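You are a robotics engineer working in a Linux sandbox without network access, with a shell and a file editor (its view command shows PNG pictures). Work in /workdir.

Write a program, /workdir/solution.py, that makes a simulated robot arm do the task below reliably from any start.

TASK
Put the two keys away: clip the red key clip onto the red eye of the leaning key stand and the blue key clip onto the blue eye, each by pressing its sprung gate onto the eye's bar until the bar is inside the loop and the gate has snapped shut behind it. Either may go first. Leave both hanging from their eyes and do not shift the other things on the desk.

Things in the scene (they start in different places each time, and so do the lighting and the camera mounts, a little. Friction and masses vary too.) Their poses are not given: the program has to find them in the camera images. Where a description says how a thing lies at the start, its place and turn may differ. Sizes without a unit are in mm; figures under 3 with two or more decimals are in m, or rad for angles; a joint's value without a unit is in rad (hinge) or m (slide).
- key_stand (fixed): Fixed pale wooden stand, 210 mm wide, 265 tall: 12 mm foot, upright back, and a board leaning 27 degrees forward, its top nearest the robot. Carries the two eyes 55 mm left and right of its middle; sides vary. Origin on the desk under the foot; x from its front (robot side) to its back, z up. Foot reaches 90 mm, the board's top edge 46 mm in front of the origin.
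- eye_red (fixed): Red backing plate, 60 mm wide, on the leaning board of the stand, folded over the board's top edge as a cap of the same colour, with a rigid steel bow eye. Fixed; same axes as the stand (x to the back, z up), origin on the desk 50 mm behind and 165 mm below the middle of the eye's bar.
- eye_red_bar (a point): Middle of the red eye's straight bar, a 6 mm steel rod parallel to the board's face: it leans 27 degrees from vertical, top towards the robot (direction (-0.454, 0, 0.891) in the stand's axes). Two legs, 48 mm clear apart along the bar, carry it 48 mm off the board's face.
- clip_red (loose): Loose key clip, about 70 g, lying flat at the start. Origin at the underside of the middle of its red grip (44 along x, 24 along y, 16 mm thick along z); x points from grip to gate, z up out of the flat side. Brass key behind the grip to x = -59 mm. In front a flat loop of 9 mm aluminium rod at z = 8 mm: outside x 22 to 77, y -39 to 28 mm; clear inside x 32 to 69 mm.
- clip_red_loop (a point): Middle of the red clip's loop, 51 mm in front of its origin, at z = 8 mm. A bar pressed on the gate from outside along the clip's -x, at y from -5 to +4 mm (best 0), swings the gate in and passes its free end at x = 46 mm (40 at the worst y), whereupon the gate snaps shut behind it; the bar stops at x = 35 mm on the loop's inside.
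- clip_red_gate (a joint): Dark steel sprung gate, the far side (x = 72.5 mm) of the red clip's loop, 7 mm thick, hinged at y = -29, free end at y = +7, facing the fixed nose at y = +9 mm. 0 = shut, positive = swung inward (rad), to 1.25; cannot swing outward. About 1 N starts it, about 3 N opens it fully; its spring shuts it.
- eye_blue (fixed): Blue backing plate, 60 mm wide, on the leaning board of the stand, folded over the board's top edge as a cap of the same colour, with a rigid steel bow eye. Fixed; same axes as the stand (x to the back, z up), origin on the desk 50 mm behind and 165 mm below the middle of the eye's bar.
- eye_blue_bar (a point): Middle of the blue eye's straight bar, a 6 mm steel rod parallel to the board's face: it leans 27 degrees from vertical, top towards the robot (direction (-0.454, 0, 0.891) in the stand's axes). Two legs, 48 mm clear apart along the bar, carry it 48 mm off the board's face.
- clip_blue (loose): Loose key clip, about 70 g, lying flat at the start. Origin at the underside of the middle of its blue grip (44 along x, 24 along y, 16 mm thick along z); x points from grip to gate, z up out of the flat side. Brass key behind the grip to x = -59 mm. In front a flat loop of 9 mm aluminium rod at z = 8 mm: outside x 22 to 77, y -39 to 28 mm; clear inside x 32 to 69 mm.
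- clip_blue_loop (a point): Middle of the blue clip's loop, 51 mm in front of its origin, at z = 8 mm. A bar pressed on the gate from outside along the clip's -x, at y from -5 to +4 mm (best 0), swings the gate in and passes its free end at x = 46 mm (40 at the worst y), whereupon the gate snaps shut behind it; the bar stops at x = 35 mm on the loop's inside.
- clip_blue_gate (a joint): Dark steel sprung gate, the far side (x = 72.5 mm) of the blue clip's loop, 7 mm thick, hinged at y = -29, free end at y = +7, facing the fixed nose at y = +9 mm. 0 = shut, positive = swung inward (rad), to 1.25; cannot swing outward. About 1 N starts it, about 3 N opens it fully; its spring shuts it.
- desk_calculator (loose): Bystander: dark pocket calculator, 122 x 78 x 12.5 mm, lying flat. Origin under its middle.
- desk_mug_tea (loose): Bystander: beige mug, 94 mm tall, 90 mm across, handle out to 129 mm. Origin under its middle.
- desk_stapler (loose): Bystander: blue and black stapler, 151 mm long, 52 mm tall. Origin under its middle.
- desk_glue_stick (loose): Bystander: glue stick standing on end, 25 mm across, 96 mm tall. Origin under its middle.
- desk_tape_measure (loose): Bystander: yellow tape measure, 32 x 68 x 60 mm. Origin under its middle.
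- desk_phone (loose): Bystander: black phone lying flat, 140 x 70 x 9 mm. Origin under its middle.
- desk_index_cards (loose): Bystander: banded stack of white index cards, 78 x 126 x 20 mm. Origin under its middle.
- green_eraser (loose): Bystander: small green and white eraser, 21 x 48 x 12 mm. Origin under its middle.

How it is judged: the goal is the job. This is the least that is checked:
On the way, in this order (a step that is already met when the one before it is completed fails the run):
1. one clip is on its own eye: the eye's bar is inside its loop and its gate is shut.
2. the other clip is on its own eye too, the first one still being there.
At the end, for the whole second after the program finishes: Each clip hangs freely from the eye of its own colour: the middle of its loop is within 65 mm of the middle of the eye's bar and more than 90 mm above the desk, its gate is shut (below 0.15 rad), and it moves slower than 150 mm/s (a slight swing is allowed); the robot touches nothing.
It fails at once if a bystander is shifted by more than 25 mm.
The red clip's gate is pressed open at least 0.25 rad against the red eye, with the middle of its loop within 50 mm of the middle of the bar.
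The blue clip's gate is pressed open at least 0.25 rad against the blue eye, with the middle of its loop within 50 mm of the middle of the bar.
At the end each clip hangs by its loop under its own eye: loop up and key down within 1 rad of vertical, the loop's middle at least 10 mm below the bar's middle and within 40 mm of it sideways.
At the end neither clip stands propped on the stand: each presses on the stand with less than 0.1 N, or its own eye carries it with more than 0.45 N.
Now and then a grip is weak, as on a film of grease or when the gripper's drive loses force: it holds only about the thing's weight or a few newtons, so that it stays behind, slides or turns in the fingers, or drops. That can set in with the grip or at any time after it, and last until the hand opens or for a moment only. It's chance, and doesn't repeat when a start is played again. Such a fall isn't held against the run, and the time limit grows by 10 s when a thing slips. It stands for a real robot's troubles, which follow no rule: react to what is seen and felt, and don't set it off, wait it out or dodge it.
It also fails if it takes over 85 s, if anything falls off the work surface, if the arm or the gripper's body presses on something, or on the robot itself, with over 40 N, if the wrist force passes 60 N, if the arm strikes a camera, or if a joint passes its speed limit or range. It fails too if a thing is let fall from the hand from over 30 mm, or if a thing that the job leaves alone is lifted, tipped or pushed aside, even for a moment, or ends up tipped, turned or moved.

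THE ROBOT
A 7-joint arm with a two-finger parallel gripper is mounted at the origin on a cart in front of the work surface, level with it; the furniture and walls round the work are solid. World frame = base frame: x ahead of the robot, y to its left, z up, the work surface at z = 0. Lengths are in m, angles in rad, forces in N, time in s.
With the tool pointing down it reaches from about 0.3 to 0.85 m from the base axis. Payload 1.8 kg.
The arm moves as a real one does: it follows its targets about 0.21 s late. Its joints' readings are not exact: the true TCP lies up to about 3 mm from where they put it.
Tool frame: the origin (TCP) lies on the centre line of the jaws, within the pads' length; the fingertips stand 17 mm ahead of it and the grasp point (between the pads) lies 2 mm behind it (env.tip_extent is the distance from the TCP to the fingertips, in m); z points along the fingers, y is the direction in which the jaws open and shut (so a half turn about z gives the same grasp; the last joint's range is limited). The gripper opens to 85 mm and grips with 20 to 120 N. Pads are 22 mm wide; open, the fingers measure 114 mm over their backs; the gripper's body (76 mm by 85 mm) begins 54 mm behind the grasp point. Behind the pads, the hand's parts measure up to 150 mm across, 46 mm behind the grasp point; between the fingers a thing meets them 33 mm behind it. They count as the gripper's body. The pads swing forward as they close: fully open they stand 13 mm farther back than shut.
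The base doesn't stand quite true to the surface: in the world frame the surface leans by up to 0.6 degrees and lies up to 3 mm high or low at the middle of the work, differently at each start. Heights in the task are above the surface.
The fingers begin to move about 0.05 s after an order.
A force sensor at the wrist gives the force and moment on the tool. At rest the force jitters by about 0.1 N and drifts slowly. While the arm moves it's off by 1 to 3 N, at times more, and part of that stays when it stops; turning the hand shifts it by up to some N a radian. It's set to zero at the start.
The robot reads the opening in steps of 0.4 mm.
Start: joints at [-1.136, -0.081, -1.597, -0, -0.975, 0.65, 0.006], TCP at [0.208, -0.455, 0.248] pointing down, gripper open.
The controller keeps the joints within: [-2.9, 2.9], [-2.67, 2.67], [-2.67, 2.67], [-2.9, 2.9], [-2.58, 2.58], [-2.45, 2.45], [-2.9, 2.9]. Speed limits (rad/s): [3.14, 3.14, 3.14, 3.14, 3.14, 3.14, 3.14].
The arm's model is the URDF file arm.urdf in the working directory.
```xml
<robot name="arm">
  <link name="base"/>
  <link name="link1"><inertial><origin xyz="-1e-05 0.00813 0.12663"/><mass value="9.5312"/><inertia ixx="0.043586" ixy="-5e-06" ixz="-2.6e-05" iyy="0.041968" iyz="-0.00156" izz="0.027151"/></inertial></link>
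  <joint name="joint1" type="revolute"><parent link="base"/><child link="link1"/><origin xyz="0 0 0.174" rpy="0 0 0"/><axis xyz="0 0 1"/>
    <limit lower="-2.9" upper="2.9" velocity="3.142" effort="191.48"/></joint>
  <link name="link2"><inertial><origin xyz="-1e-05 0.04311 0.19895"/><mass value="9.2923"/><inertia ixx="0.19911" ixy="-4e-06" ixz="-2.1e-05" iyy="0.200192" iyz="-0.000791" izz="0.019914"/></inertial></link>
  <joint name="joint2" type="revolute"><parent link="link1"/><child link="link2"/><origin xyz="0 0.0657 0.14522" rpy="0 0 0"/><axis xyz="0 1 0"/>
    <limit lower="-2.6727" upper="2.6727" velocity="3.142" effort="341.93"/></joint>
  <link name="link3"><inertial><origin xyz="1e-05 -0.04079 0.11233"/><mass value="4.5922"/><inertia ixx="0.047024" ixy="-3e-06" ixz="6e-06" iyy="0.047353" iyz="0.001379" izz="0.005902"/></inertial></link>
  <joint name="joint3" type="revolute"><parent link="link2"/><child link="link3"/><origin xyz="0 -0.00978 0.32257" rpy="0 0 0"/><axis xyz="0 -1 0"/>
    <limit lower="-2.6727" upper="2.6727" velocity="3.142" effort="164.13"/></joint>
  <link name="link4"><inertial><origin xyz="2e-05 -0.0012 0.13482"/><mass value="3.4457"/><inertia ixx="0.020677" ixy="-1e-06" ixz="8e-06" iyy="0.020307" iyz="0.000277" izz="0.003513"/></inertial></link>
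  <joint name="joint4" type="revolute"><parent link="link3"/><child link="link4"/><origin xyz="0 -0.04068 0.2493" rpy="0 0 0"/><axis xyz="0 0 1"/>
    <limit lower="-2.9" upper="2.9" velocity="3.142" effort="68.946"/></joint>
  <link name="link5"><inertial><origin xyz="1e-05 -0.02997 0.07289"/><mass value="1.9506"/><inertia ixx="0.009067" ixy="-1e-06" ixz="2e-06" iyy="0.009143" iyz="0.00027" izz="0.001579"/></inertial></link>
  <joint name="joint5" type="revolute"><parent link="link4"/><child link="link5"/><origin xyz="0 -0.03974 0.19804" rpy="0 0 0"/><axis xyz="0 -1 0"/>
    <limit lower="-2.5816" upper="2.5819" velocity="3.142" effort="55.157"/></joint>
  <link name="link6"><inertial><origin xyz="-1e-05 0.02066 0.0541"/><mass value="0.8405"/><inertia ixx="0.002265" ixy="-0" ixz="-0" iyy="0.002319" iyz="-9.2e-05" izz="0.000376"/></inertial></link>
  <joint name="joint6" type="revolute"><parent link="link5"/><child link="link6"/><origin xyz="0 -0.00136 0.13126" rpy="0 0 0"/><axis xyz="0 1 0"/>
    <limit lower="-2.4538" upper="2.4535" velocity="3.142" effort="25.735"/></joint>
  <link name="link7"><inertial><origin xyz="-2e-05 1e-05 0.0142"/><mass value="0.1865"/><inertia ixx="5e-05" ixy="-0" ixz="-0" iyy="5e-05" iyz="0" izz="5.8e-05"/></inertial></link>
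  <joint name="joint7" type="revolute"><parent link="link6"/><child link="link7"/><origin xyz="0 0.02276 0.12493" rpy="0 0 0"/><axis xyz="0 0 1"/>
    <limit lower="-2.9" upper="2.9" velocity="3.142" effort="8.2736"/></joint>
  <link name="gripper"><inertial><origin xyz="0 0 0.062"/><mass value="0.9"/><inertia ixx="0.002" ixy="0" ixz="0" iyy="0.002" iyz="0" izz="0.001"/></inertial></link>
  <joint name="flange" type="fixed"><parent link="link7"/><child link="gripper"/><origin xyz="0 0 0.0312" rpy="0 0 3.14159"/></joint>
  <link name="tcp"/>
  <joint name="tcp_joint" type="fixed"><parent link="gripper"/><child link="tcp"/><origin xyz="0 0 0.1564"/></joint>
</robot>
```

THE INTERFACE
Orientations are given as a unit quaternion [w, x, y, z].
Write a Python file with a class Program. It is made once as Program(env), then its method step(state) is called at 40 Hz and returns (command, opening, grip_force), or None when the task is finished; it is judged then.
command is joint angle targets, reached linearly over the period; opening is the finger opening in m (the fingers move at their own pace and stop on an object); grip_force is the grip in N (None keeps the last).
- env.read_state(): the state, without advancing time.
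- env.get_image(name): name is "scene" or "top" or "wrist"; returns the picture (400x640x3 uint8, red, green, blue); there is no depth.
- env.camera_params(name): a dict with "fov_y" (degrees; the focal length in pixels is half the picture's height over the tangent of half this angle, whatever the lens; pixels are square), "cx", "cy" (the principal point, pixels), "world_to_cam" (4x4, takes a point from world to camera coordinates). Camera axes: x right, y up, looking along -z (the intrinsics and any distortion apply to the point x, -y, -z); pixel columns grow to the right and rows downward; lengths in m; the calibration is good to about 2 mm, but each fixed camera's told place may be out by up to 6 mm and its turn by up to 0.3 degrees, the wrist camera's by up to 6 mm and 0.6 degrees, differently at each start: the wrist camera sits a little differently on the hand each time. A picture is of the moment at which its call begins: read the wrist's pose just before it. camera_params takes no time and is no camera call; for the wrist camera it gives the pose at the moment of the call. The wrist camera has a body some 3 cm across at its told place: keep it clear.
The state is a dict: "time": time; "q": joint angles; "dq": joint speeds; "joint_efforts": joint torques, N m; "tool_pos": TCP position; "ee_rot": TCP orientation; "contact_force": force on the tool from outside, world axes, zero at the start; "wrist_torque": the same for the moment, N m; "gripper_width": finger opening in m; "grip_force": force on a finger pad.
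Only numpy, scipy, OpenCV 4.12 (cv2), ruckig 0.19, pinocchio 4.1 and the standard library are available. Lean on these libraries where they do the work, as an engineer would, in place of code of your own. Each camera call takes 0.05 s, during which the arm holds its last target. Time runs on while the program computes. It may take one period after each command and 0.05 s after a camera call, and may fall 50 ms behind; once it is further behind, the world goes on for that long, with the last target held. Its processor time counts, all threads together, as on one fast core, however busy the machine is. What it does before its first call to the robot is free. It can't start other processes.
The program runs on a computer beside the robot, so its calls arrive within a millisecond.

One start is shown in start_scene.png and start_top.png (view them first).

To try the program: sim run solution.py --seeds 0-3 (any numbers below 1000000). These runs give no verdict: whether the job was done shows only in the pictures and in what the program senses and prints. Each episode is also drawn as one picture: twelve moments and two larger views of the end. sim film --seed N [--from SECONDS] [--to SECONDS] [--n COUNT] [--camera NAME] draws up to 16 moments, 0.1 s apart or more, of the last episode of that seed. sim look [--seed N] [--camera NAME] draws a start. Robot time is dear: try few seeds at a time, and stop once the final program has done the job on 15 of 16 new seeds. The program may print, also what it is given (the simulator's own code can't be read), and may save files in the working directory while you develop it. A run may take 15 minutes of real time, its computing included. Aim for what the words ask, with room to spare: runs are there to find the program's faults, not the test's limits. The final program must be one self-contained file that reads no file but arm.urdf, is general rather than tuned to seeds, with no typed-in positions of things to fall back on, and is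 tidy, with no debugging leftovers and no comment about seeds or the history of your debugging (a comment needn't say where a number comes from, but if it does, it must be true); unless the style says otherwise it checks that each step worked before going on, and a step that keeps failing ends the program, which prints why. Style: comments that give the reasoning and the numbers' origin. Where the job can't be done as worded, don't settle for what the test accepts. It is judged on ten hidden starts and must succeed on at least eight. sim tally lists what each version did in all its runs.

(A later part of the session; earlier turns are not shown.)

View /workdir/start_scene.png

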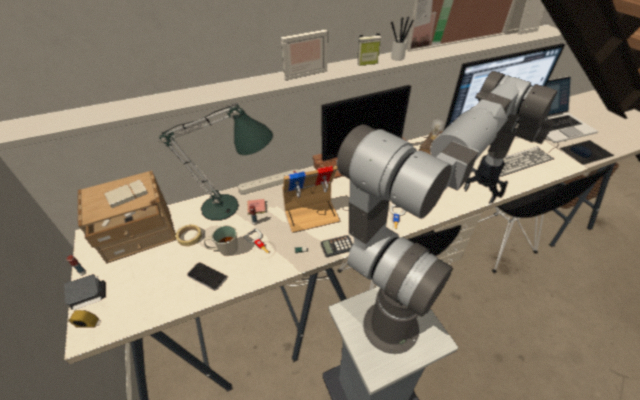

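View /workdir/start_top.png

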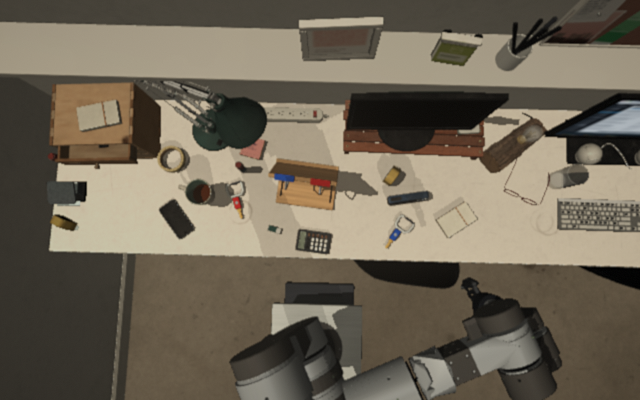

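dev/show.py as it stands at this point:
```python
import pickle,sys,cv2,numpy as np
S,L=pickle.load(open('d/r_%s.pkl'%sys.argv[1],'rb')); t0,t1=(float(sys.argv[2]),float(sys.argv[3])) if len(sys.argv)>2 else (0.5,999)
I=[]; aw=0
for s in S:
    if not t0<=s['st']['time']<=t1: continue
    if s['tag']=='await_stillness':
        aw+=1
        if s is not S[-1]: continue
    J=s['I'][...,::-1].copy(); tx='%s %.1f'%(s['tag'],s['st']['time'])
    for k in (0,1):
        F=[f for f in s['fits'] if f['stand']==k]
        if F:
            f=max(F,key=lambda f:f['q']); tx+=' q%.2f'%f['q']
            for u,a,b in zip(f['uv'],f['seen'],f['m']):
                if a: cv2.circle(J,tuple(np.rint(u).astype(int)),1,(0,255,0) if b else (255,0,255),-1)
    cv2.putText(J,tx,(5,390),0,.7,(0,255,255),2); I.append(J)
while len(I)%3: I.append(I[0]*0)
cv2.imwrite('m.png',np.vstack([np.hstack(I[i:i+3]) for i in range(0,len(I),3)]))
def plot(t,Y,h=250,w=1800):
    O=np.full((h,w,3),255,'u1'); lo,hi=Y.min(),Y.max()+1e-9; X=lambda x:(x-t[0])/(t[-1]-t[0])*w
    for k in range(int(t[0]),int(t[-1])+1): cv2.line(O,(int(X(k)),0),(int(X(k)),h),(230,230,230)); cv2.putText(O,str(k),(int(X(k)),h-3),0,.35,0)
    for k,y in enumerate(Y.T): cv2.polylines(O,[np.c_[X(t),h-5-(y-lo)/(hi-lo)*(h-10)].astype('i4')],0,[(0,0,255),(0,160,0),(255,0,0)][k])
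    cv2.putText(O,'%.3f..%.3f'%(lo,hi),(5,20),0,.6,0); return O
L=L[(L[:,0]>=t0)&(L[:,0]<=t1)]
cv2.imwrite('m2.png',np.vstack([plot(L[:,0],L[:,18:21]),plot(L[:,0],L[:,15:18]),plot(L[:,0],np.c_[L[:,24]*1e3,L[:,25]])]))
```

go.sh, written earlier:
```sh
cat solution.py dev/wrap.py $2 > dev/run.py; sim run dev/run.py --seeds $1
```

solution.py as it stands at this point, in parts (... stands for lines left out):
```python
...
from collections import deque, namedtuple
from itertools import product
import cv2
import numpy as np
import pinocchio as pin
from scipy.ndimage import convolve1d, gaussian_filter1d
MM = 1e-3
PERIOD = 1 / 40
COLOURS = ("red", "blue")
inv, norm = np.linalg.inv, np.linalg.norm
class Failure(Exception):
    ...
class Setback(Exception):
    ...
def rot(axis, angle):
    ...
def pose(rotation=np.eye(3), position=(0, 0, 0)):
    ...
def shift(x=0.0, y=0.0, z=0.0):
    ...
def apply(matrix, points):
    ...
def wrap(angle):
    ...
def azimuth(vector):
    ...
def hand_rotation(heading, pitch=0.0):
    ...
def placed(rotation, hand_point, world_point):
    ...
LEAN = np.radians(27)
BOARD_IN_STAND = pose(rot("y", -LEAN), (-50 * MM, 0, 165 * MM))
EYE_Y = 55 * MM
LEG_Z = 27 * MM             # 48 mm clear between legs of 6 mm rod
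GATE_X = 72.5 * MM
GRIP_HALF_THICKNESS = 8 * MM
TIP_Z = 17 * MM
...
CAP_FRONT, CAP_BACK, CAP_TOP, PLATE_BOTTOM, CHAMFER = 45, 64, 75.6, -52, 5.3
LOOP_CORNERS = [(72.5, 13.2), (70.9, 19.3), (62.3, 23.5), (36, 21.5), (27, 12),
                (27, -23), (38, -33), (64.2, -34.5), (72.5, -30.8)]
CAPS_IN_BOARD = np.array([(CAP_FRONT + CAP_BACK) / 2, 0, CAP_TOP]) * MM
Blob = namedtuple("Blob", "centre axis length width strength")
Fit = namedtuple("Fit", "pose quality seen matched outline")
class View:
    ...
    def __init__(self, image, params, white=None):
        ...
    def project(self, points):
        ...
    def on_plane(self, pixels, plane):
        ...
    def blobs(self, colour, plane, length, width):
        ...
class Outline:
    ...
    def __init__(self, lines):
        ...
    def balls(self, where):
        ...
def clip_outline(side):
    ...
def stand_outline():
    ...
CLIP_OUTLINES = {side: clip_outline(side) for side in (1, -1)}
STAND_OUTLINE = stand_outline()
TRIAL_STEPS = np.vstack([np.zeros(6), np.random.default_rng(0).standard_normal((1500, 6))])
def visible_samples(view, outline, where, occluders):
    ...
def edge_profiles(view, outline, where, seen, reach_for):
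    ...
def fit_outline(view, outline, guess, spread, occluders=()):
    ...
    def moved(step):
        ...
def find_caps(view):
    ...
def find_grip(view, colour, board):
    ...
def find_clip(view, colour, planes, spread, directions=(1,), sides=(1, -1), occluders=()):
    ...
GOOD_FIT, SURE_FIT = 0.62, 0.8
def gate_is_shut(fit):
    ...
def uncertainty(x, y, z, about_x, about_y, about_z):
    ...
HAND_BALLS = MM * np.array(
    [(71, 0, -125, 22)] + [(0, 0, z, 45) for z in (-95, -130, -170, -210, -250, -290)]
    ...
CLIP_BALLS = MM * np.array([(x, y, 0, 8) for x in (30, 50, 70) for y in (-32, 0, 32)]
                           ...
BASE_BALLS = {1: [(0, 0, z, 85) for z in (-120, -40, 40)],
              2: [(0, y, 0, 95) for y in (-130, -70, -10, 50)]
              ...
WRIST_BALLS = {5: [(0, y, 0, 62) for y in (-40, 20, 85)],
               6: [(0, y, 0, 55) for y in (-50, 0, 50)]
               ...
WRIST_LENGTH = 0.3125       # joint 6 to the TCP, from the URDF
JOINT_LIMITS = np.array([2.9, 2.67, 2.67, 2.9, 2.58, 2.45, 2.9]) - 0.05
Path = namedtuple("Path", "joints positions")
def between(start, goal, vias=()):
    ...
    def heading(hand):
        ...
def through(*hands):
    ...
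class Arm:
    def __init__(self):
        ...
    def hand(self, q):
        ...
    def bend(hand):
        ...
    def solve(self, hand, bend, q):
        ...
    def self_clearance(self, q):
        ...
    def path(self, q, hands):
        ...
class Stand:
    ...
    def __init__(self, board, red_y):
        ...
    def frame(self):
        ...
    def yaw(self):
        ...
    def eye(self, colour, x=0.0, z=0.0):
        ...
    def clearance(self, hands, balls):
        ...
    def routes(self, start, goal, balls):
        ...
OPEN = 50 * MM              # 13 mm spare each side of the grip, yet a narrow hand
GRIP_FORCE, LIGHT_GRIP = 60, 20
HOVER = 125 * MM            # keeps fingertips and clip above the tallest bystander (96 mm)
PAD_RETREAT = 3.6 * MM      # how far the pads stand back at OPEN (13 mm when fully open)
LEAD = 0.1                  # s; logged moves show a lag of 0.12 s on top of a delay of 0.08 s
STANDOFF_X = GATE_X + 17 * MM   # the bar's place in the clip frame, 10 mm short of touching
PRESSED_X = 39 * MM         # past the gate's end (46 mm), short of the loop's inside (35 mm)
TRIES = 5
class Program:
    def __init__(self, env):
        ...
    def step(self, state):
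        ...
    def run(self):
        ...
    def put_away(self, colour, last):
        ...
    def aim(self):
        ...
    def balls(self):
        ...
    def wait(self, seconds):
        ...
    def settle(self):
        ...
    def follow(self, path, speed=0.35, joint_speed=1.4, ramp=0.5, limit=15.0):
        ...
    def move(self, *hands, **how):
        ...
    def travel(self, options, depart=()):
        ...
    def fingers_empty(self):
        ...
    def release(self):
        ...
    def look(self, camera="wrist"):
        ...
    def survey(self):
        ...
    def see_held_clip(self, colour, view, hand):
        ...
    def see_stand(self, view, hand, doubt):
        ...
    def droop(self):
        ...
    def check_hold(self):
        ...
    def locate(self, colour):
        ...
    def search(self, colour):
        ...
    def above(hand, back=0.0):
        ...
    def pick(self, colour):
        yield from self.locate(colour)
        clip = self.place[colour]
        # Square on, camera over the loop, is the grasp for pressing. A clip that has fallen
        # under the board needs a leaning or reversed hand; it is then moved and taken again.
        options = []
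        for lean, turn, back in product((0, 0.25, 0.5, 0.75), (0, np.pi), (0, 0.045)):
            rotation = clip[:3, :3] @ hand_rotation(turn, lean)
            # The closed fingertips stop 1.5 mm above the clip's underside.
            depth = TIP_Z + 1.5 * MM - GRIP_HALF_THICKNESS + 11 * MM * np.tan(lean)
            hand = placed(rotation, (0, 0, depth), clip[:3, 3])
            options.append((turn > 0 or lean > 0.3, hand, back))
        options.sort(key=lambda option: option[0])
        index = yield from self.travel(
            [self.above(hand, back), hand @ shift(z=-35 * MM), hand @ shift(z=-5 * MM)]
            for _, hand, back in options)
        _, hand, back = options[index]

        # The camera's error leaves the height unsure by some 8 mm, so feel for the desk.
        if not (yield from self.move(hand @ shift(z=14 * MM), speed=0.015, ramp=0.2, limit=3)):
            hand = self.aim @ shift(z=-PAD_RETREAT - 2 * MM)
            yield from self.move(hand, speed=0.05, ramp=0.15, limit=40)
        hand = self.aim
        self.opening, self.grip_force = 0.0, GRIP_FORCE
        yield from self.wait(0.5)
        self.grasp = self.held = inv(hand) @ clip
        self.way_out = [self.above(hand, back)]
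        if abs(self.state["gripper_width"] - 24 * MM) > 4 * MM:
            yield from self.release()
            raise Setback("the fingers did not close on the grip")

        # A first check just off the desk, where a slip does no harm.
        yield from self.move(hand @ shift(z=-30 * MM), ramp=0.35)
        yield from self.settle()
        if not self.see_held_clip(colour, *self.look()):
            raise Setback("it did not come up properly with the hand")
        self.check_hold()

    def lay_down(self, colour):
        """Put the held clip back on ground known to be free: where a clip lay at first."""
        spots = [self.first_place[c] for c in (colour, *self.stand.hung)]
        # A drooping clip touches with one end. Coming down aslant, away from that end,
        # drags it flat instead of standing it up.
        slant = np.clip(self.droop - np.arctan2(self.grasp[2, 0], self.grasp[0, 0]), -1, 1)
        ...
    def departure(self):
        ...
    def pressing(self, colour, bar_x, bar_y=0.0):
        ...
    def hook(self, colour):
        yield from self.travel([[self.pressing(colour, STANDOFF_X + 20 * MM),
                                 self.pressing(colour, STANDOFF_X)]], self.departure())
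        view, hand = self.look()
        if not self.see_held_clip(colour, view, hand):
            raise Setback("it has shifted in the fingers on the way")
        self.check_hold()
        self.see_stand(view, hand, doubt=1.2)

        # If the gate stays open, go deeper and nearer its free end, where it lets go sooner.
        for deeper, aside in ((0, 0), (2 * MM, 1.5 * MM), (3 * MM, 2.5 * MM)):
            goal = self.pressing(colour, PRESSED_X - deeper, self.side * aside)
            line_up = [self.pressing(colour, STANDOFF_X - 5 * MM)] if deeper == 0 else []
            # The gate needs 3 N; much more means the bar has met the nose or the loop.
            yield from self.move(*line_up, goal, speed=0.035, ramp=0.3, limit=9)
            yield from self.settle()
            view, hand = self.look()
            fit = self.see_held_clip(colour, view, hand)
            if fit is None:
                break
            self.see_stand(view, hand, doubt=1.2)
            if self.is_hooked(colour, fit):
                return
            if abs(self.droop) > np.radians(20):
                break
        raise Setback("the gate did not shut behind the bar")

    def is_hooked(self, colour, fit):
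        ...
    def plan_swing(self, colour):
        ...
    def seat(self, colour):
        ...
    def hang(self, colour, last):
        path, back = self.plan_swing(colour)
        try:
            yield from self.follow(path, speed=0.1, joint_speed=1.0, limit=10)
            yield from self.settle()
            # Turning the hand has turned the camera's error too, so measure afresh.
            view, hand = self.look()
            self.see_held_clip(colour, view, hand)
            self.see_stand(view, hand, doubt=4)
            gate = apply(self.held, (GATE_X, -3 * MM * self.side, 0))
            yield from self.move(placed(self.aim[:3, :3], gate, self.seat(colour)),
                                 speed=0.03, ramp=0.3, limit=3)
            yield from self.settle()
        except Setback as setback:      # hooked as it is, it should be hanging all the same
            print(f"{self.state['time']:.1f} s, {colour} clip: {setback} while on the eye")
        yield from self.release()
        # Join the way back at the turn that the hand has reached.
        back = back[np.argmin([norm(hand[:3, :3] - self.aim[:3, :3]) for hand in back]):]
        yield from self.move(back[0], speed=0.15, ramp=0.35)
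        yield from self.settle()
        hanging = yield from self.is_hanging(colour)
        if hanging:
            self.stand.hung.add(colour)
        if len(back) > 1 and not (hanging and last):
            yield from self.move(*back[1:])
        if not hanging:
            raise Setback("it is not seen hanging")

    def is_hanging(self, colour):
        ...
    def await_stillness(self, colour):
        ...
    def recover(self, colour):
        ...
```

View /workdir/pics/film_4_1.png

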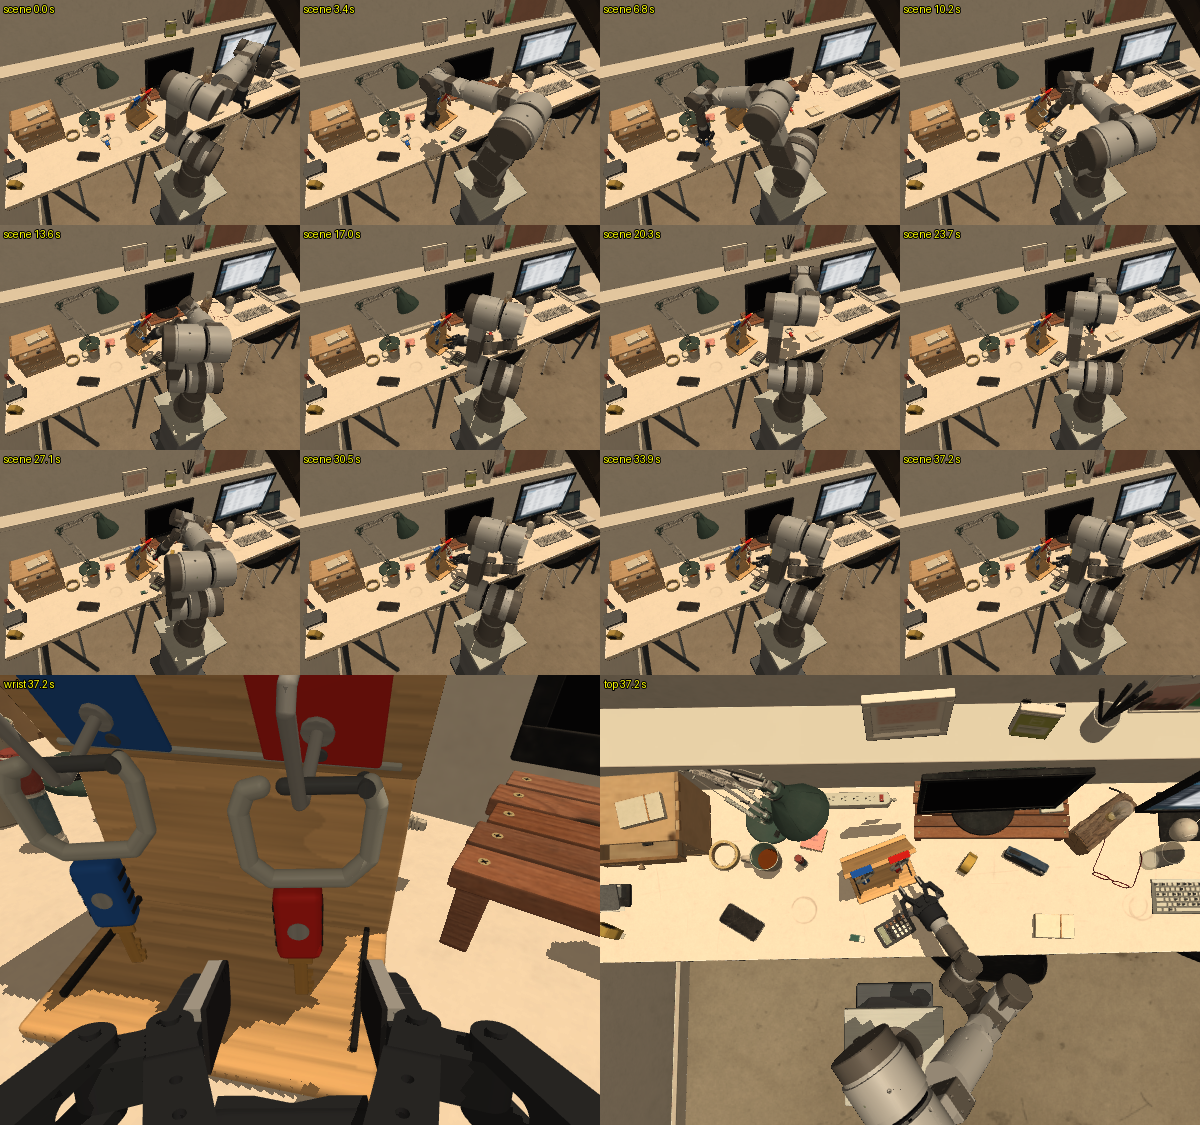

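```bash
cd /workdir; python3 - <<'E'
s=open('solution.py').read()
a=s.index("        view, hand = self.look()\n        if not self.see_held_clip(colour, view, hand):\n            raise Setback(\"it has shifted")
b=s.index("            # The gate needs 3 N")
s=s[:a]+'''        if not self.see_held_clip(colour, *self.look()):
            raise Setback("it has shifted in the fingers on the way")
        self.check_hold()

        # If the gate stays open, go deeper and nearer its free end, where it lets go sooner.
        for deeper, aside in ((0, 0), (2 * MM, 1 * MM), (3 * MM, 2 * MM)):
            goal = self.pressing(colour, PRESSED_X - deeper, self.side * aside)
            outside = apply(inv(self.aim @ self.held), self.stand.eye(colour))[0] > 65 * MM
            line_up = [self.pressing(colour, STANDOFF_X - 5 * MM)] if outside else []
'''+s[b:]
s=s.replace('''        path, back = self.plan_swing(colour)
        try:''','''        path, back = self.plan_swing(colour)
        as_pressed = self.stand.board
        try:''')
s=s.replace('''        if hanging:
            self.stand.hung.add(colour)
        if len(back) > 1 and not (hanging and last):
            yield from self.move(*back[1:])
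''','''        if hanging:
            self.stand.hung.add(colour)
            if last:
                return
        self.stand.board = as_pressed
        if len(back) > 1:
            yield from self.move(*back[1:])
''')
open('solution.py','w').write(s)
E
for s in 29 36 23 71; do sh dev/go.sh $s; done
```

```text
seed 29: ran (38.88 s, 0.05 s of it while the program computed)
  peaks (forces smoothed over 0.04 s; joint_speed as a share of its limit): {'wrist_N': 9.87, 'joint_speed': 0.45}
  printed:
    6.5 stopped {'speed': 0.015, 'ramp': 0.2, 'limit': 3} [-4.3 -0.3  5.6] [494.7 329.2  11.6]
    8.2 pick held [1.9 0.3 7.4] droop 0.0 q0.99 gate True bar [-184.4 -152.7  124.3] F[-1.9  0.4  0.1] grip62
    10.3 hook held [1.9 0.3 7.3] droop 0.3 q1.00 gate True bar [90.2  0.2  2. ] F[-0.7  1.1 -0.7] grip62
    12.2 hook held [1.9 0.3 7.5] droop 0.4 q1.00 gate True bar [39.   0.   2.2] F[-0.9  0.7 -1.2] grip62
         stand True [-0.5  0.7 -0.3] q1.00 n31
    15.1 hang held [1.9 0.3 7.4] droop 0.5 q1.00 gate True bar [ 63.5 -10.6  16.8] F[ 0.1  0.3 -0.5] grip62
         stand True [2.4 3.3 1.1] q0.75 n91
    23.2 stopped {'speed': 0.015, 'ramp': 0.2, 'limit': 3} [-2.7  0.7  4.4] [ 428.7 -364.    18.4]
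    24.9 pick held [1.5 0.3 7.7] droop 0.0 q0.99 gate True bar [244.2 515.3 118.1] F[-1.3 -0.4 -0.1] grip62
    28.1 hook held [1.4 0.3 7.5] droop 0.1 q1.00 gate True bar [90.   0.5  1.4] F[-1.1  0.9 -1.1] grip62
    30.1 hook held [1.4 0.3 7.6] droop 0.4 q0.98 gate True bar [38.8 -0.1  2.2] F[-1.3  0.7 -1.3] grip62
         stand True [ 2.3 -0.3  0.1] q0.90 n29
    32.5 hang held [1.4 0.3 7.5] droop 0.3 q1.00 gate True bar [63.  -6.6 17.4] F[ 0.2  0.3 -0.5] grip62
         stand True [2.6 2.5 1. ] q0.78 n102
    Both clips hang on their eyes at 37.5 s.
    saved r_1
seed 29 drawn, picture: /workdir/pics/film_5_29.png
1 run
seed 36: ran (37.5 s, 0.05 s of it while the program computed)
  peaks (forces smoothed over 0.04 s; joint_speed as a share of its limit): {'wrist_N': 9.96, 'joint_speed': 0.45}
  printed:
    5.4 stopped {'speed': 0.015, 'ramp': 0.2, 'limit': 3} [0.2 0.9 9.6] [484.1 213.8  15.5]
    7.0 pick held [ 1.4  1.9 13.4] droop -0.7 q0.93 gate True bar [ -52.5 -172.1  125.7] F[ 1.7  1.5 -0.5] grip62
    8.8 hook held [ 1.7  1.9 13.1] droop -0.6 q0.99 gate True bar [90.6 -0.4  1.7] F[ 0.4  0.6 -0.5] grip62
    10.8 hook held [ 1.6  1.9 13.3] droop -0.6 q0.98 gate True bar [39.1 -0.   2.2] F[ 0.5  0.6 -1.1] grip62
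         stand True [ 0.9 -0.5 -0.1] q1.00 n30
    13.5 stopped {'speed': 0.1, 'joint_speed': 1.0, 'limit': 10} [-3.5  3.4  8.3] [471.   68.  112.8]
    14.1 hang held [ 0.   1.9 16.5] droop 2.1 q1.00 gate True bar [ 62.8 -18.7  19.6] F[ 0.2  0.2 -0.6] grip64
         stand True [ 3.4 -1.3  5.1] q0.83 n110
    22.2 stopped {'speed': 0.015, 'ramp': 0.2, 'limit': 3} [-0.3  1.  12.8] [ 434.1 -385.6   16.7]
    23.9 pick held [ 1.5  1.9 13.2] droop -1.0 q0.99 gate True bar [ 25.7 315.3 121.9] F[ 1.   0.  -0.5] grip62
    26.0 hook held [ 1.6  1.9 13. ] droop -0.4 q0.99 gate True bar [88.5  0.5  1.5] F[ 0.5  0.8 -0.7] grip62
    27.9 hook held [ 1.6  1.9 13. ] droop -0.4 q0.98 gate True bar [39.2 -0.1  2.1] F[ 0.5  0.9 -1.2] grip62
         stand True [-1.1  1.1  0.3] q0.91 n32
    30.9 hang held [ 1.6  1.9 12.9] droop -0.4 q1.00 gate True bar [63.7  6.7 15.7] F[ 0.5  1.2 -0.1] grip62
         stand True [4.  3.9 3.5] q0.74 n114
    Both clips hang on their eyes at 36.1 s.
    saved r_2
seed 36 drawn, picture: /workdir/pics/film_6_36.png
1 run
seed 23: ran (35.28 s, 0.07 s of it while the program computed)
  peaks (forces smoothed over 0.04 s; joint_speed as a share of its limit): {'wrist_N': 11.78, 'joint_speed': 0.45}
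  printed:
    6.1 stopped {'speed': 0.015, 'ramp': 0.2, 'limit': 3} [-3.5  1.3  5.9] [462.1 269.1  15.6]
    7.7 pick held [3.2 0.3 5.8] droop -0.4 q1.00 gate True bar [   7.8 -294.8  124. ] F[-0.5  2.3  0.2] grip61
    9.6 hook held [3.1 0.3 5.7] droop -0.7 q0.99 gate True bar [91.   0.   1.1] F[-0.6  1.2 -0.6] grip61
    11.5 hook held [3.1 0.4 5.7] droop -0.8 q0.98 gate True bar [39.  -0.   1.9] F[-0.4  0.9 -0.3] grip61
         stand True [ 0.6  1.  -1. ] q1.00 n30
    13.8 hang held [3.2 0.3 5.7] droop -0.2 q1.00 gate True bar [62.3 -5.2 18.3] F[-0.3  0.8 -0.6] grip61
         stand True [1.5 2.  1.8] q0.88 n99
    21.1 stopped {'speed': 0.015, 'ramp': 0.2, 'limit': 3} [-0.1  0.9  9.4] [ 402.8 -210.2   17.6]
    22.6 pick held [2.6 0.2 5.4] droop -0.4 q1.00 gate True bar [-117.8  365.6  121.1] F[ 0.9  0.  -0.3] grip62
    24.9 hook held [2.5 0.3 5.5] droop -0.2 q1.00 gate True bar [90.3  0.3  1.3] F[-0.7  1.  -0.9] grip62
    26.9 hook held [2.5 0.3 5.5] droop -0.3 q0.98 gate True bar [38.9 -0.3  1.9] F[-0.7  1.2 -1. ] grip62
         stand True [ 0.7 -0.   0.7] q0.96 n28
    28.9 hang held [2.7 0.3 5.3] droop -0.4 q1.00 gate True bar [61.7 -4.1 17.2] F[-0.9  0.9 -0.6] grip62
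         stand True [0.3 1.8 1.4] q0.94 n94
    Both clips hang on their eyes at 33.9 s.
    saved r_3
seed 23 drawn, picture: /workdir/pics/film_7_23.png
1 run
seed 71: stopped at 22.69 s: the arm or the gripper's body pressed on something with over 40 N (arm wrist1 on desk_lamp_c2) (22.69 s, 0.17 s of it while the program computed)
  peaks (forces smoothed over 0.04 s; joint_speed as a share of its limit): {'wrist_N': 11.39, 'joint_speed': 0.45}
  printed:
    6.5 stopped {'speed': 0.015, 'ramp': 0.2, 'limit': 3} [-0.4  1.6  6.3] [ 470.9 -405.8   14.3]
    8.2 pick held [ 2.3 -0.6 10.5] droop -2.3 q0.97 gate True bar [-120.4  398.4  123.3] F[ 1.3 -0.4  0. ] grip62
    10.5 hook held [ 2.5 -0.6 10.4] droop -1.7 q1.00 gate True bar [90.1  1.3  2.5] F[-0.4  1.2 -1. ] grip62
    12.5 hook held [ 2.5 -0.6 10.5] droop -1.5 q1.00 gate True bar [39.2 -0.3  2.2] F[-0.6  0.7 -0.6] grip62
         stand True [ 0.6  1.9 -0.5] q1.00 n31
    15.9 hang held [ 2.6 -0.5 10.1] droop -1.3 q1.00 gate True bar [ 63.8 -15.4  14.3] F[-1.1  1.5 -0.7] grip62
         stand True [5.5 0.2 2.3] q0.88 n90
seed 71 drawn, picture: /workdir/pics/film_8_71.png
1 run
```

```bash
cd /workdir; python3 dev/show.py 2 10 17; sim film --seed 71 --from 19.5 --to 22.7 --n 8 --camera top; sim film --seed 36 --from 11.5 --to 14 --n 12 --camera wrist
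```

View /workdir/pics/film_8_71.png

View /workdir/m2.png

```text
picture: /workdir/pics/part_0_71.png
picture: /workdir/pics/part_1_36.png
```

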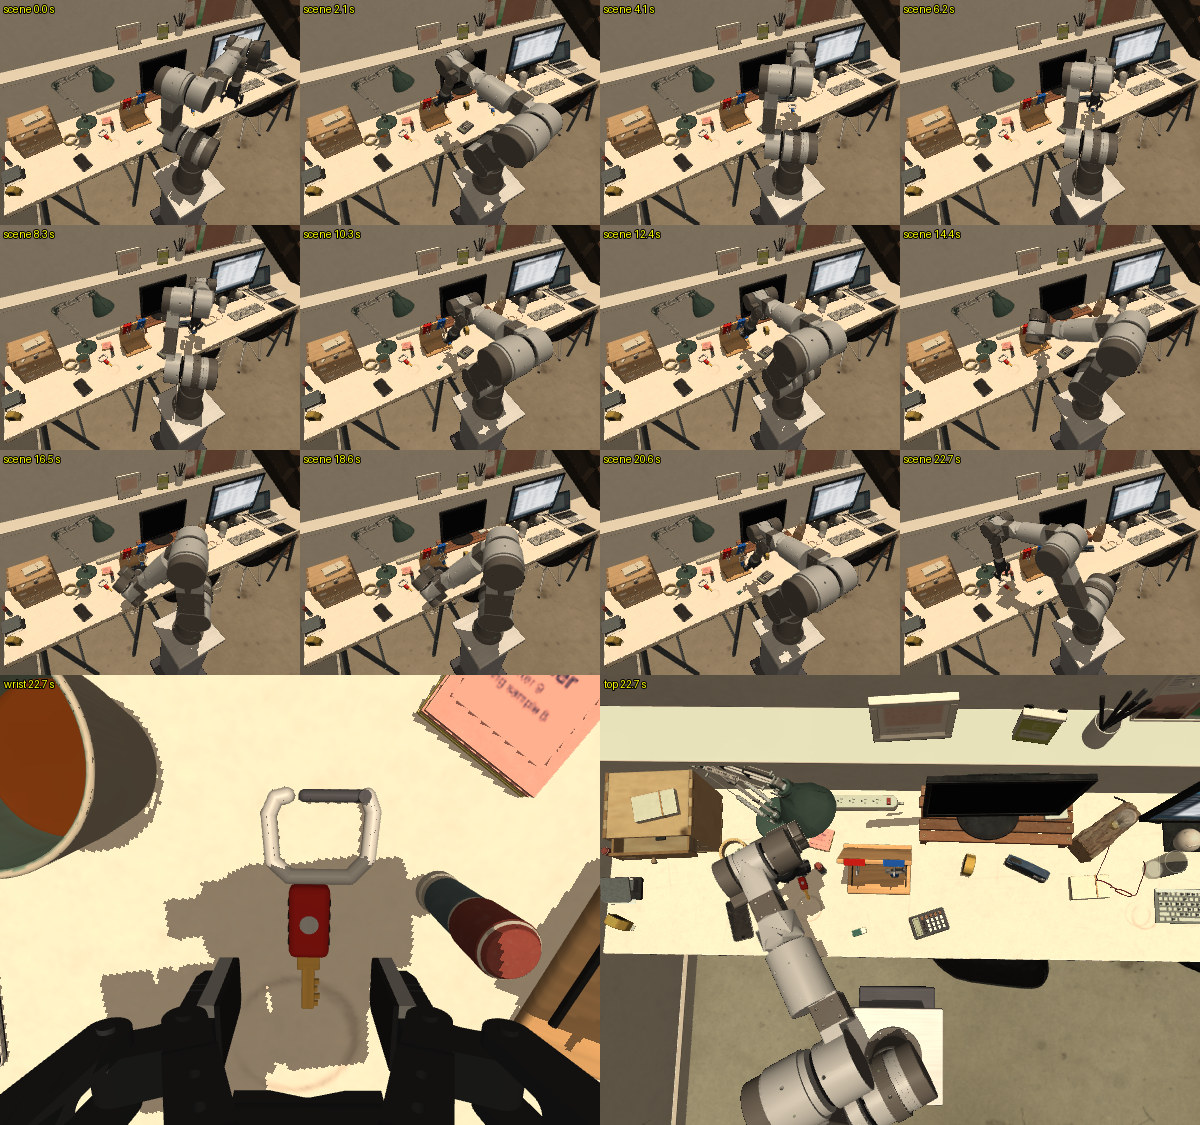

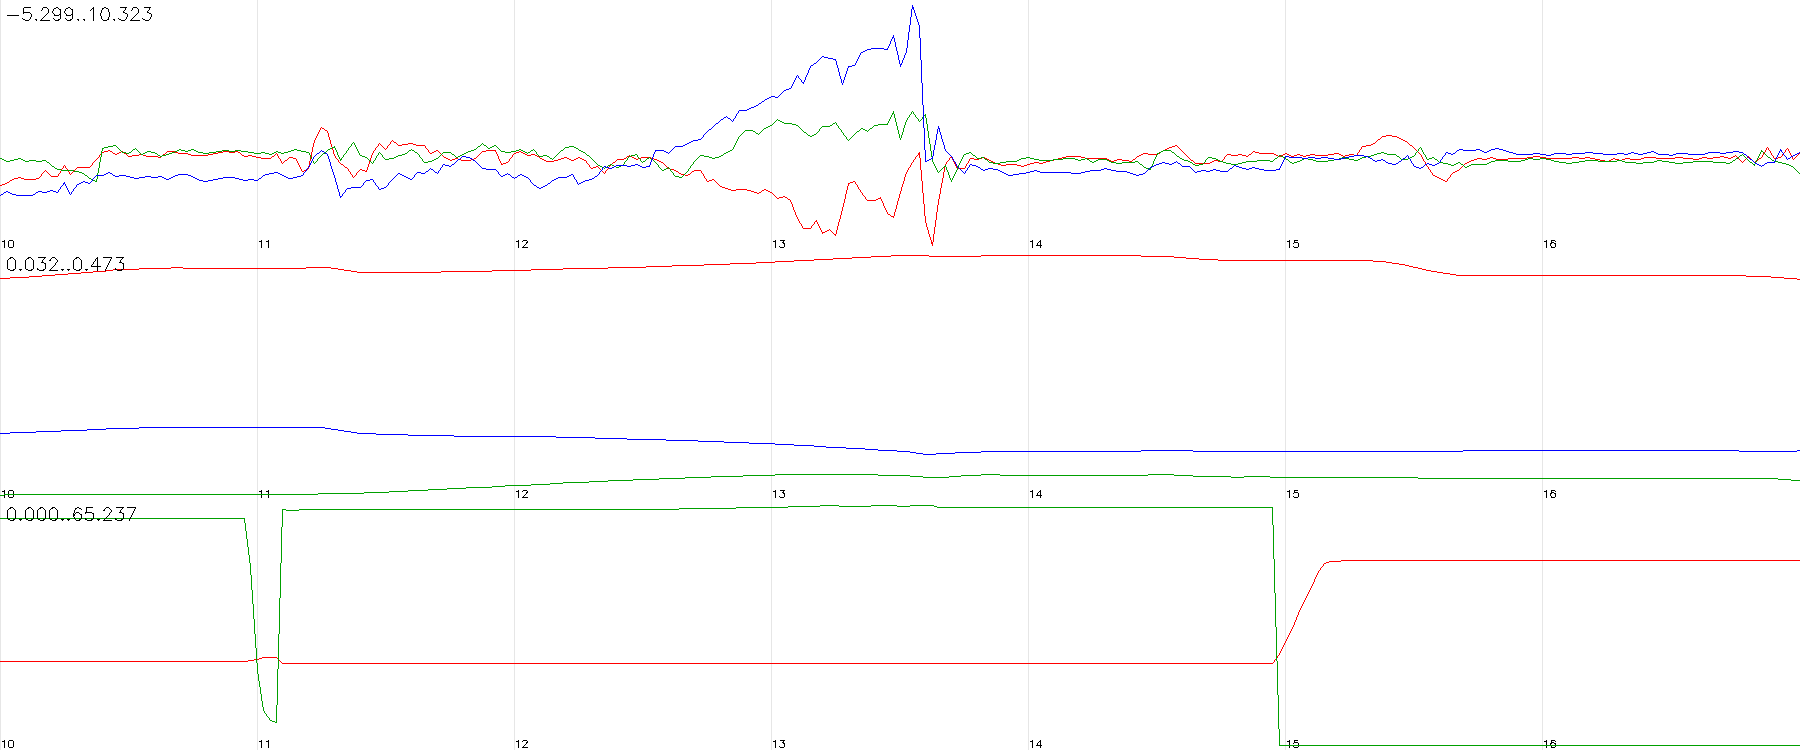

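```bash
cd /workdir; cat > dev/a7.py <<'E'
import sys; sys.path.insert(0,'.')
from solution import *; import pickle
np.set_printoptions(precision=3,suppress=True,linewidth=170)
lay=pickle.load(open('d/lay.pkl','rb'))
A=np.array([[s,*g[:2,3],azimuth(g[:3,0])] for s,c,G in lay for g in G.values()]); L=A[A[:,2]>0]
print(L[np.argsort(np.hypot(L[:,1]-.687,L[:,2]-.218))][:10]); R=A[A[:,2]<0]; print(R[np.argsort(-R[:,1])][:3]); print(A.min(0),A.max(0))
out=[]
for r in range(4):
    s=pickle.load(open(f'd/r_{r}.pkl','rb'))[0][0]; v=View(s['I'],s['p'])
    xs=np.arange(.9,.5,-.001); ys=np.arange(.5,.05,-.001); P=np.stack(np.broadcast_arrays(xs[:,None],ys[None],.386),-1)
    O=cv2.remap(s['I'],v.project(P)[0].astype('f4'),None,cv2.INTER_CUBIC); O=(255*(O/255.)**.6).astype('u1'); O[::100,::3]=O[::3,::100]=(0,255,0); out.append(O[...,::-1])
a=np.hstack(out)
S=[]
for s in (71,29,36,23):
    import subprocess; f=subprocess.check_output(f'sim look --seed {s} --camera scene',shell=True).split()[-1].decode(); S.append(cv2.resize(cv2.imread(f)[80:230,150:300],None,fx=3,fy=3))
cv2.imwrite('m.png',np.vstack([a,np.hstack(S)]))
E
python3 dev/a7.py
```

View /workdir/m.png

View /workdir/pics/part_0_71.png

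```text
[[71.     0.556  0.296  0.318]
 [76.     0.533  0.192 -0.357]
 [53.     0.514  0.215  0.812]
 [55.     0.517  0.275 -0.385]
 [47.     0.518  0.285 -0.099]
 [69.     0.496  0.281  0.772]
 [67.     0.488  0.178 -0.026]
 [73.     0.5    0.299  0.269]
 [25.     0.482  0.208  0.433]
 [11.     0.486  0.272 -0.167]]
[[47.     0.54  -0.166  0.052]
 [58.     0.52  -0.172  0.881]
 [10.     0.509 -0.328 -0.735]]
[10.     0.316 -0.405 -1.056] [79.     0.556  0.416  0.891]
```

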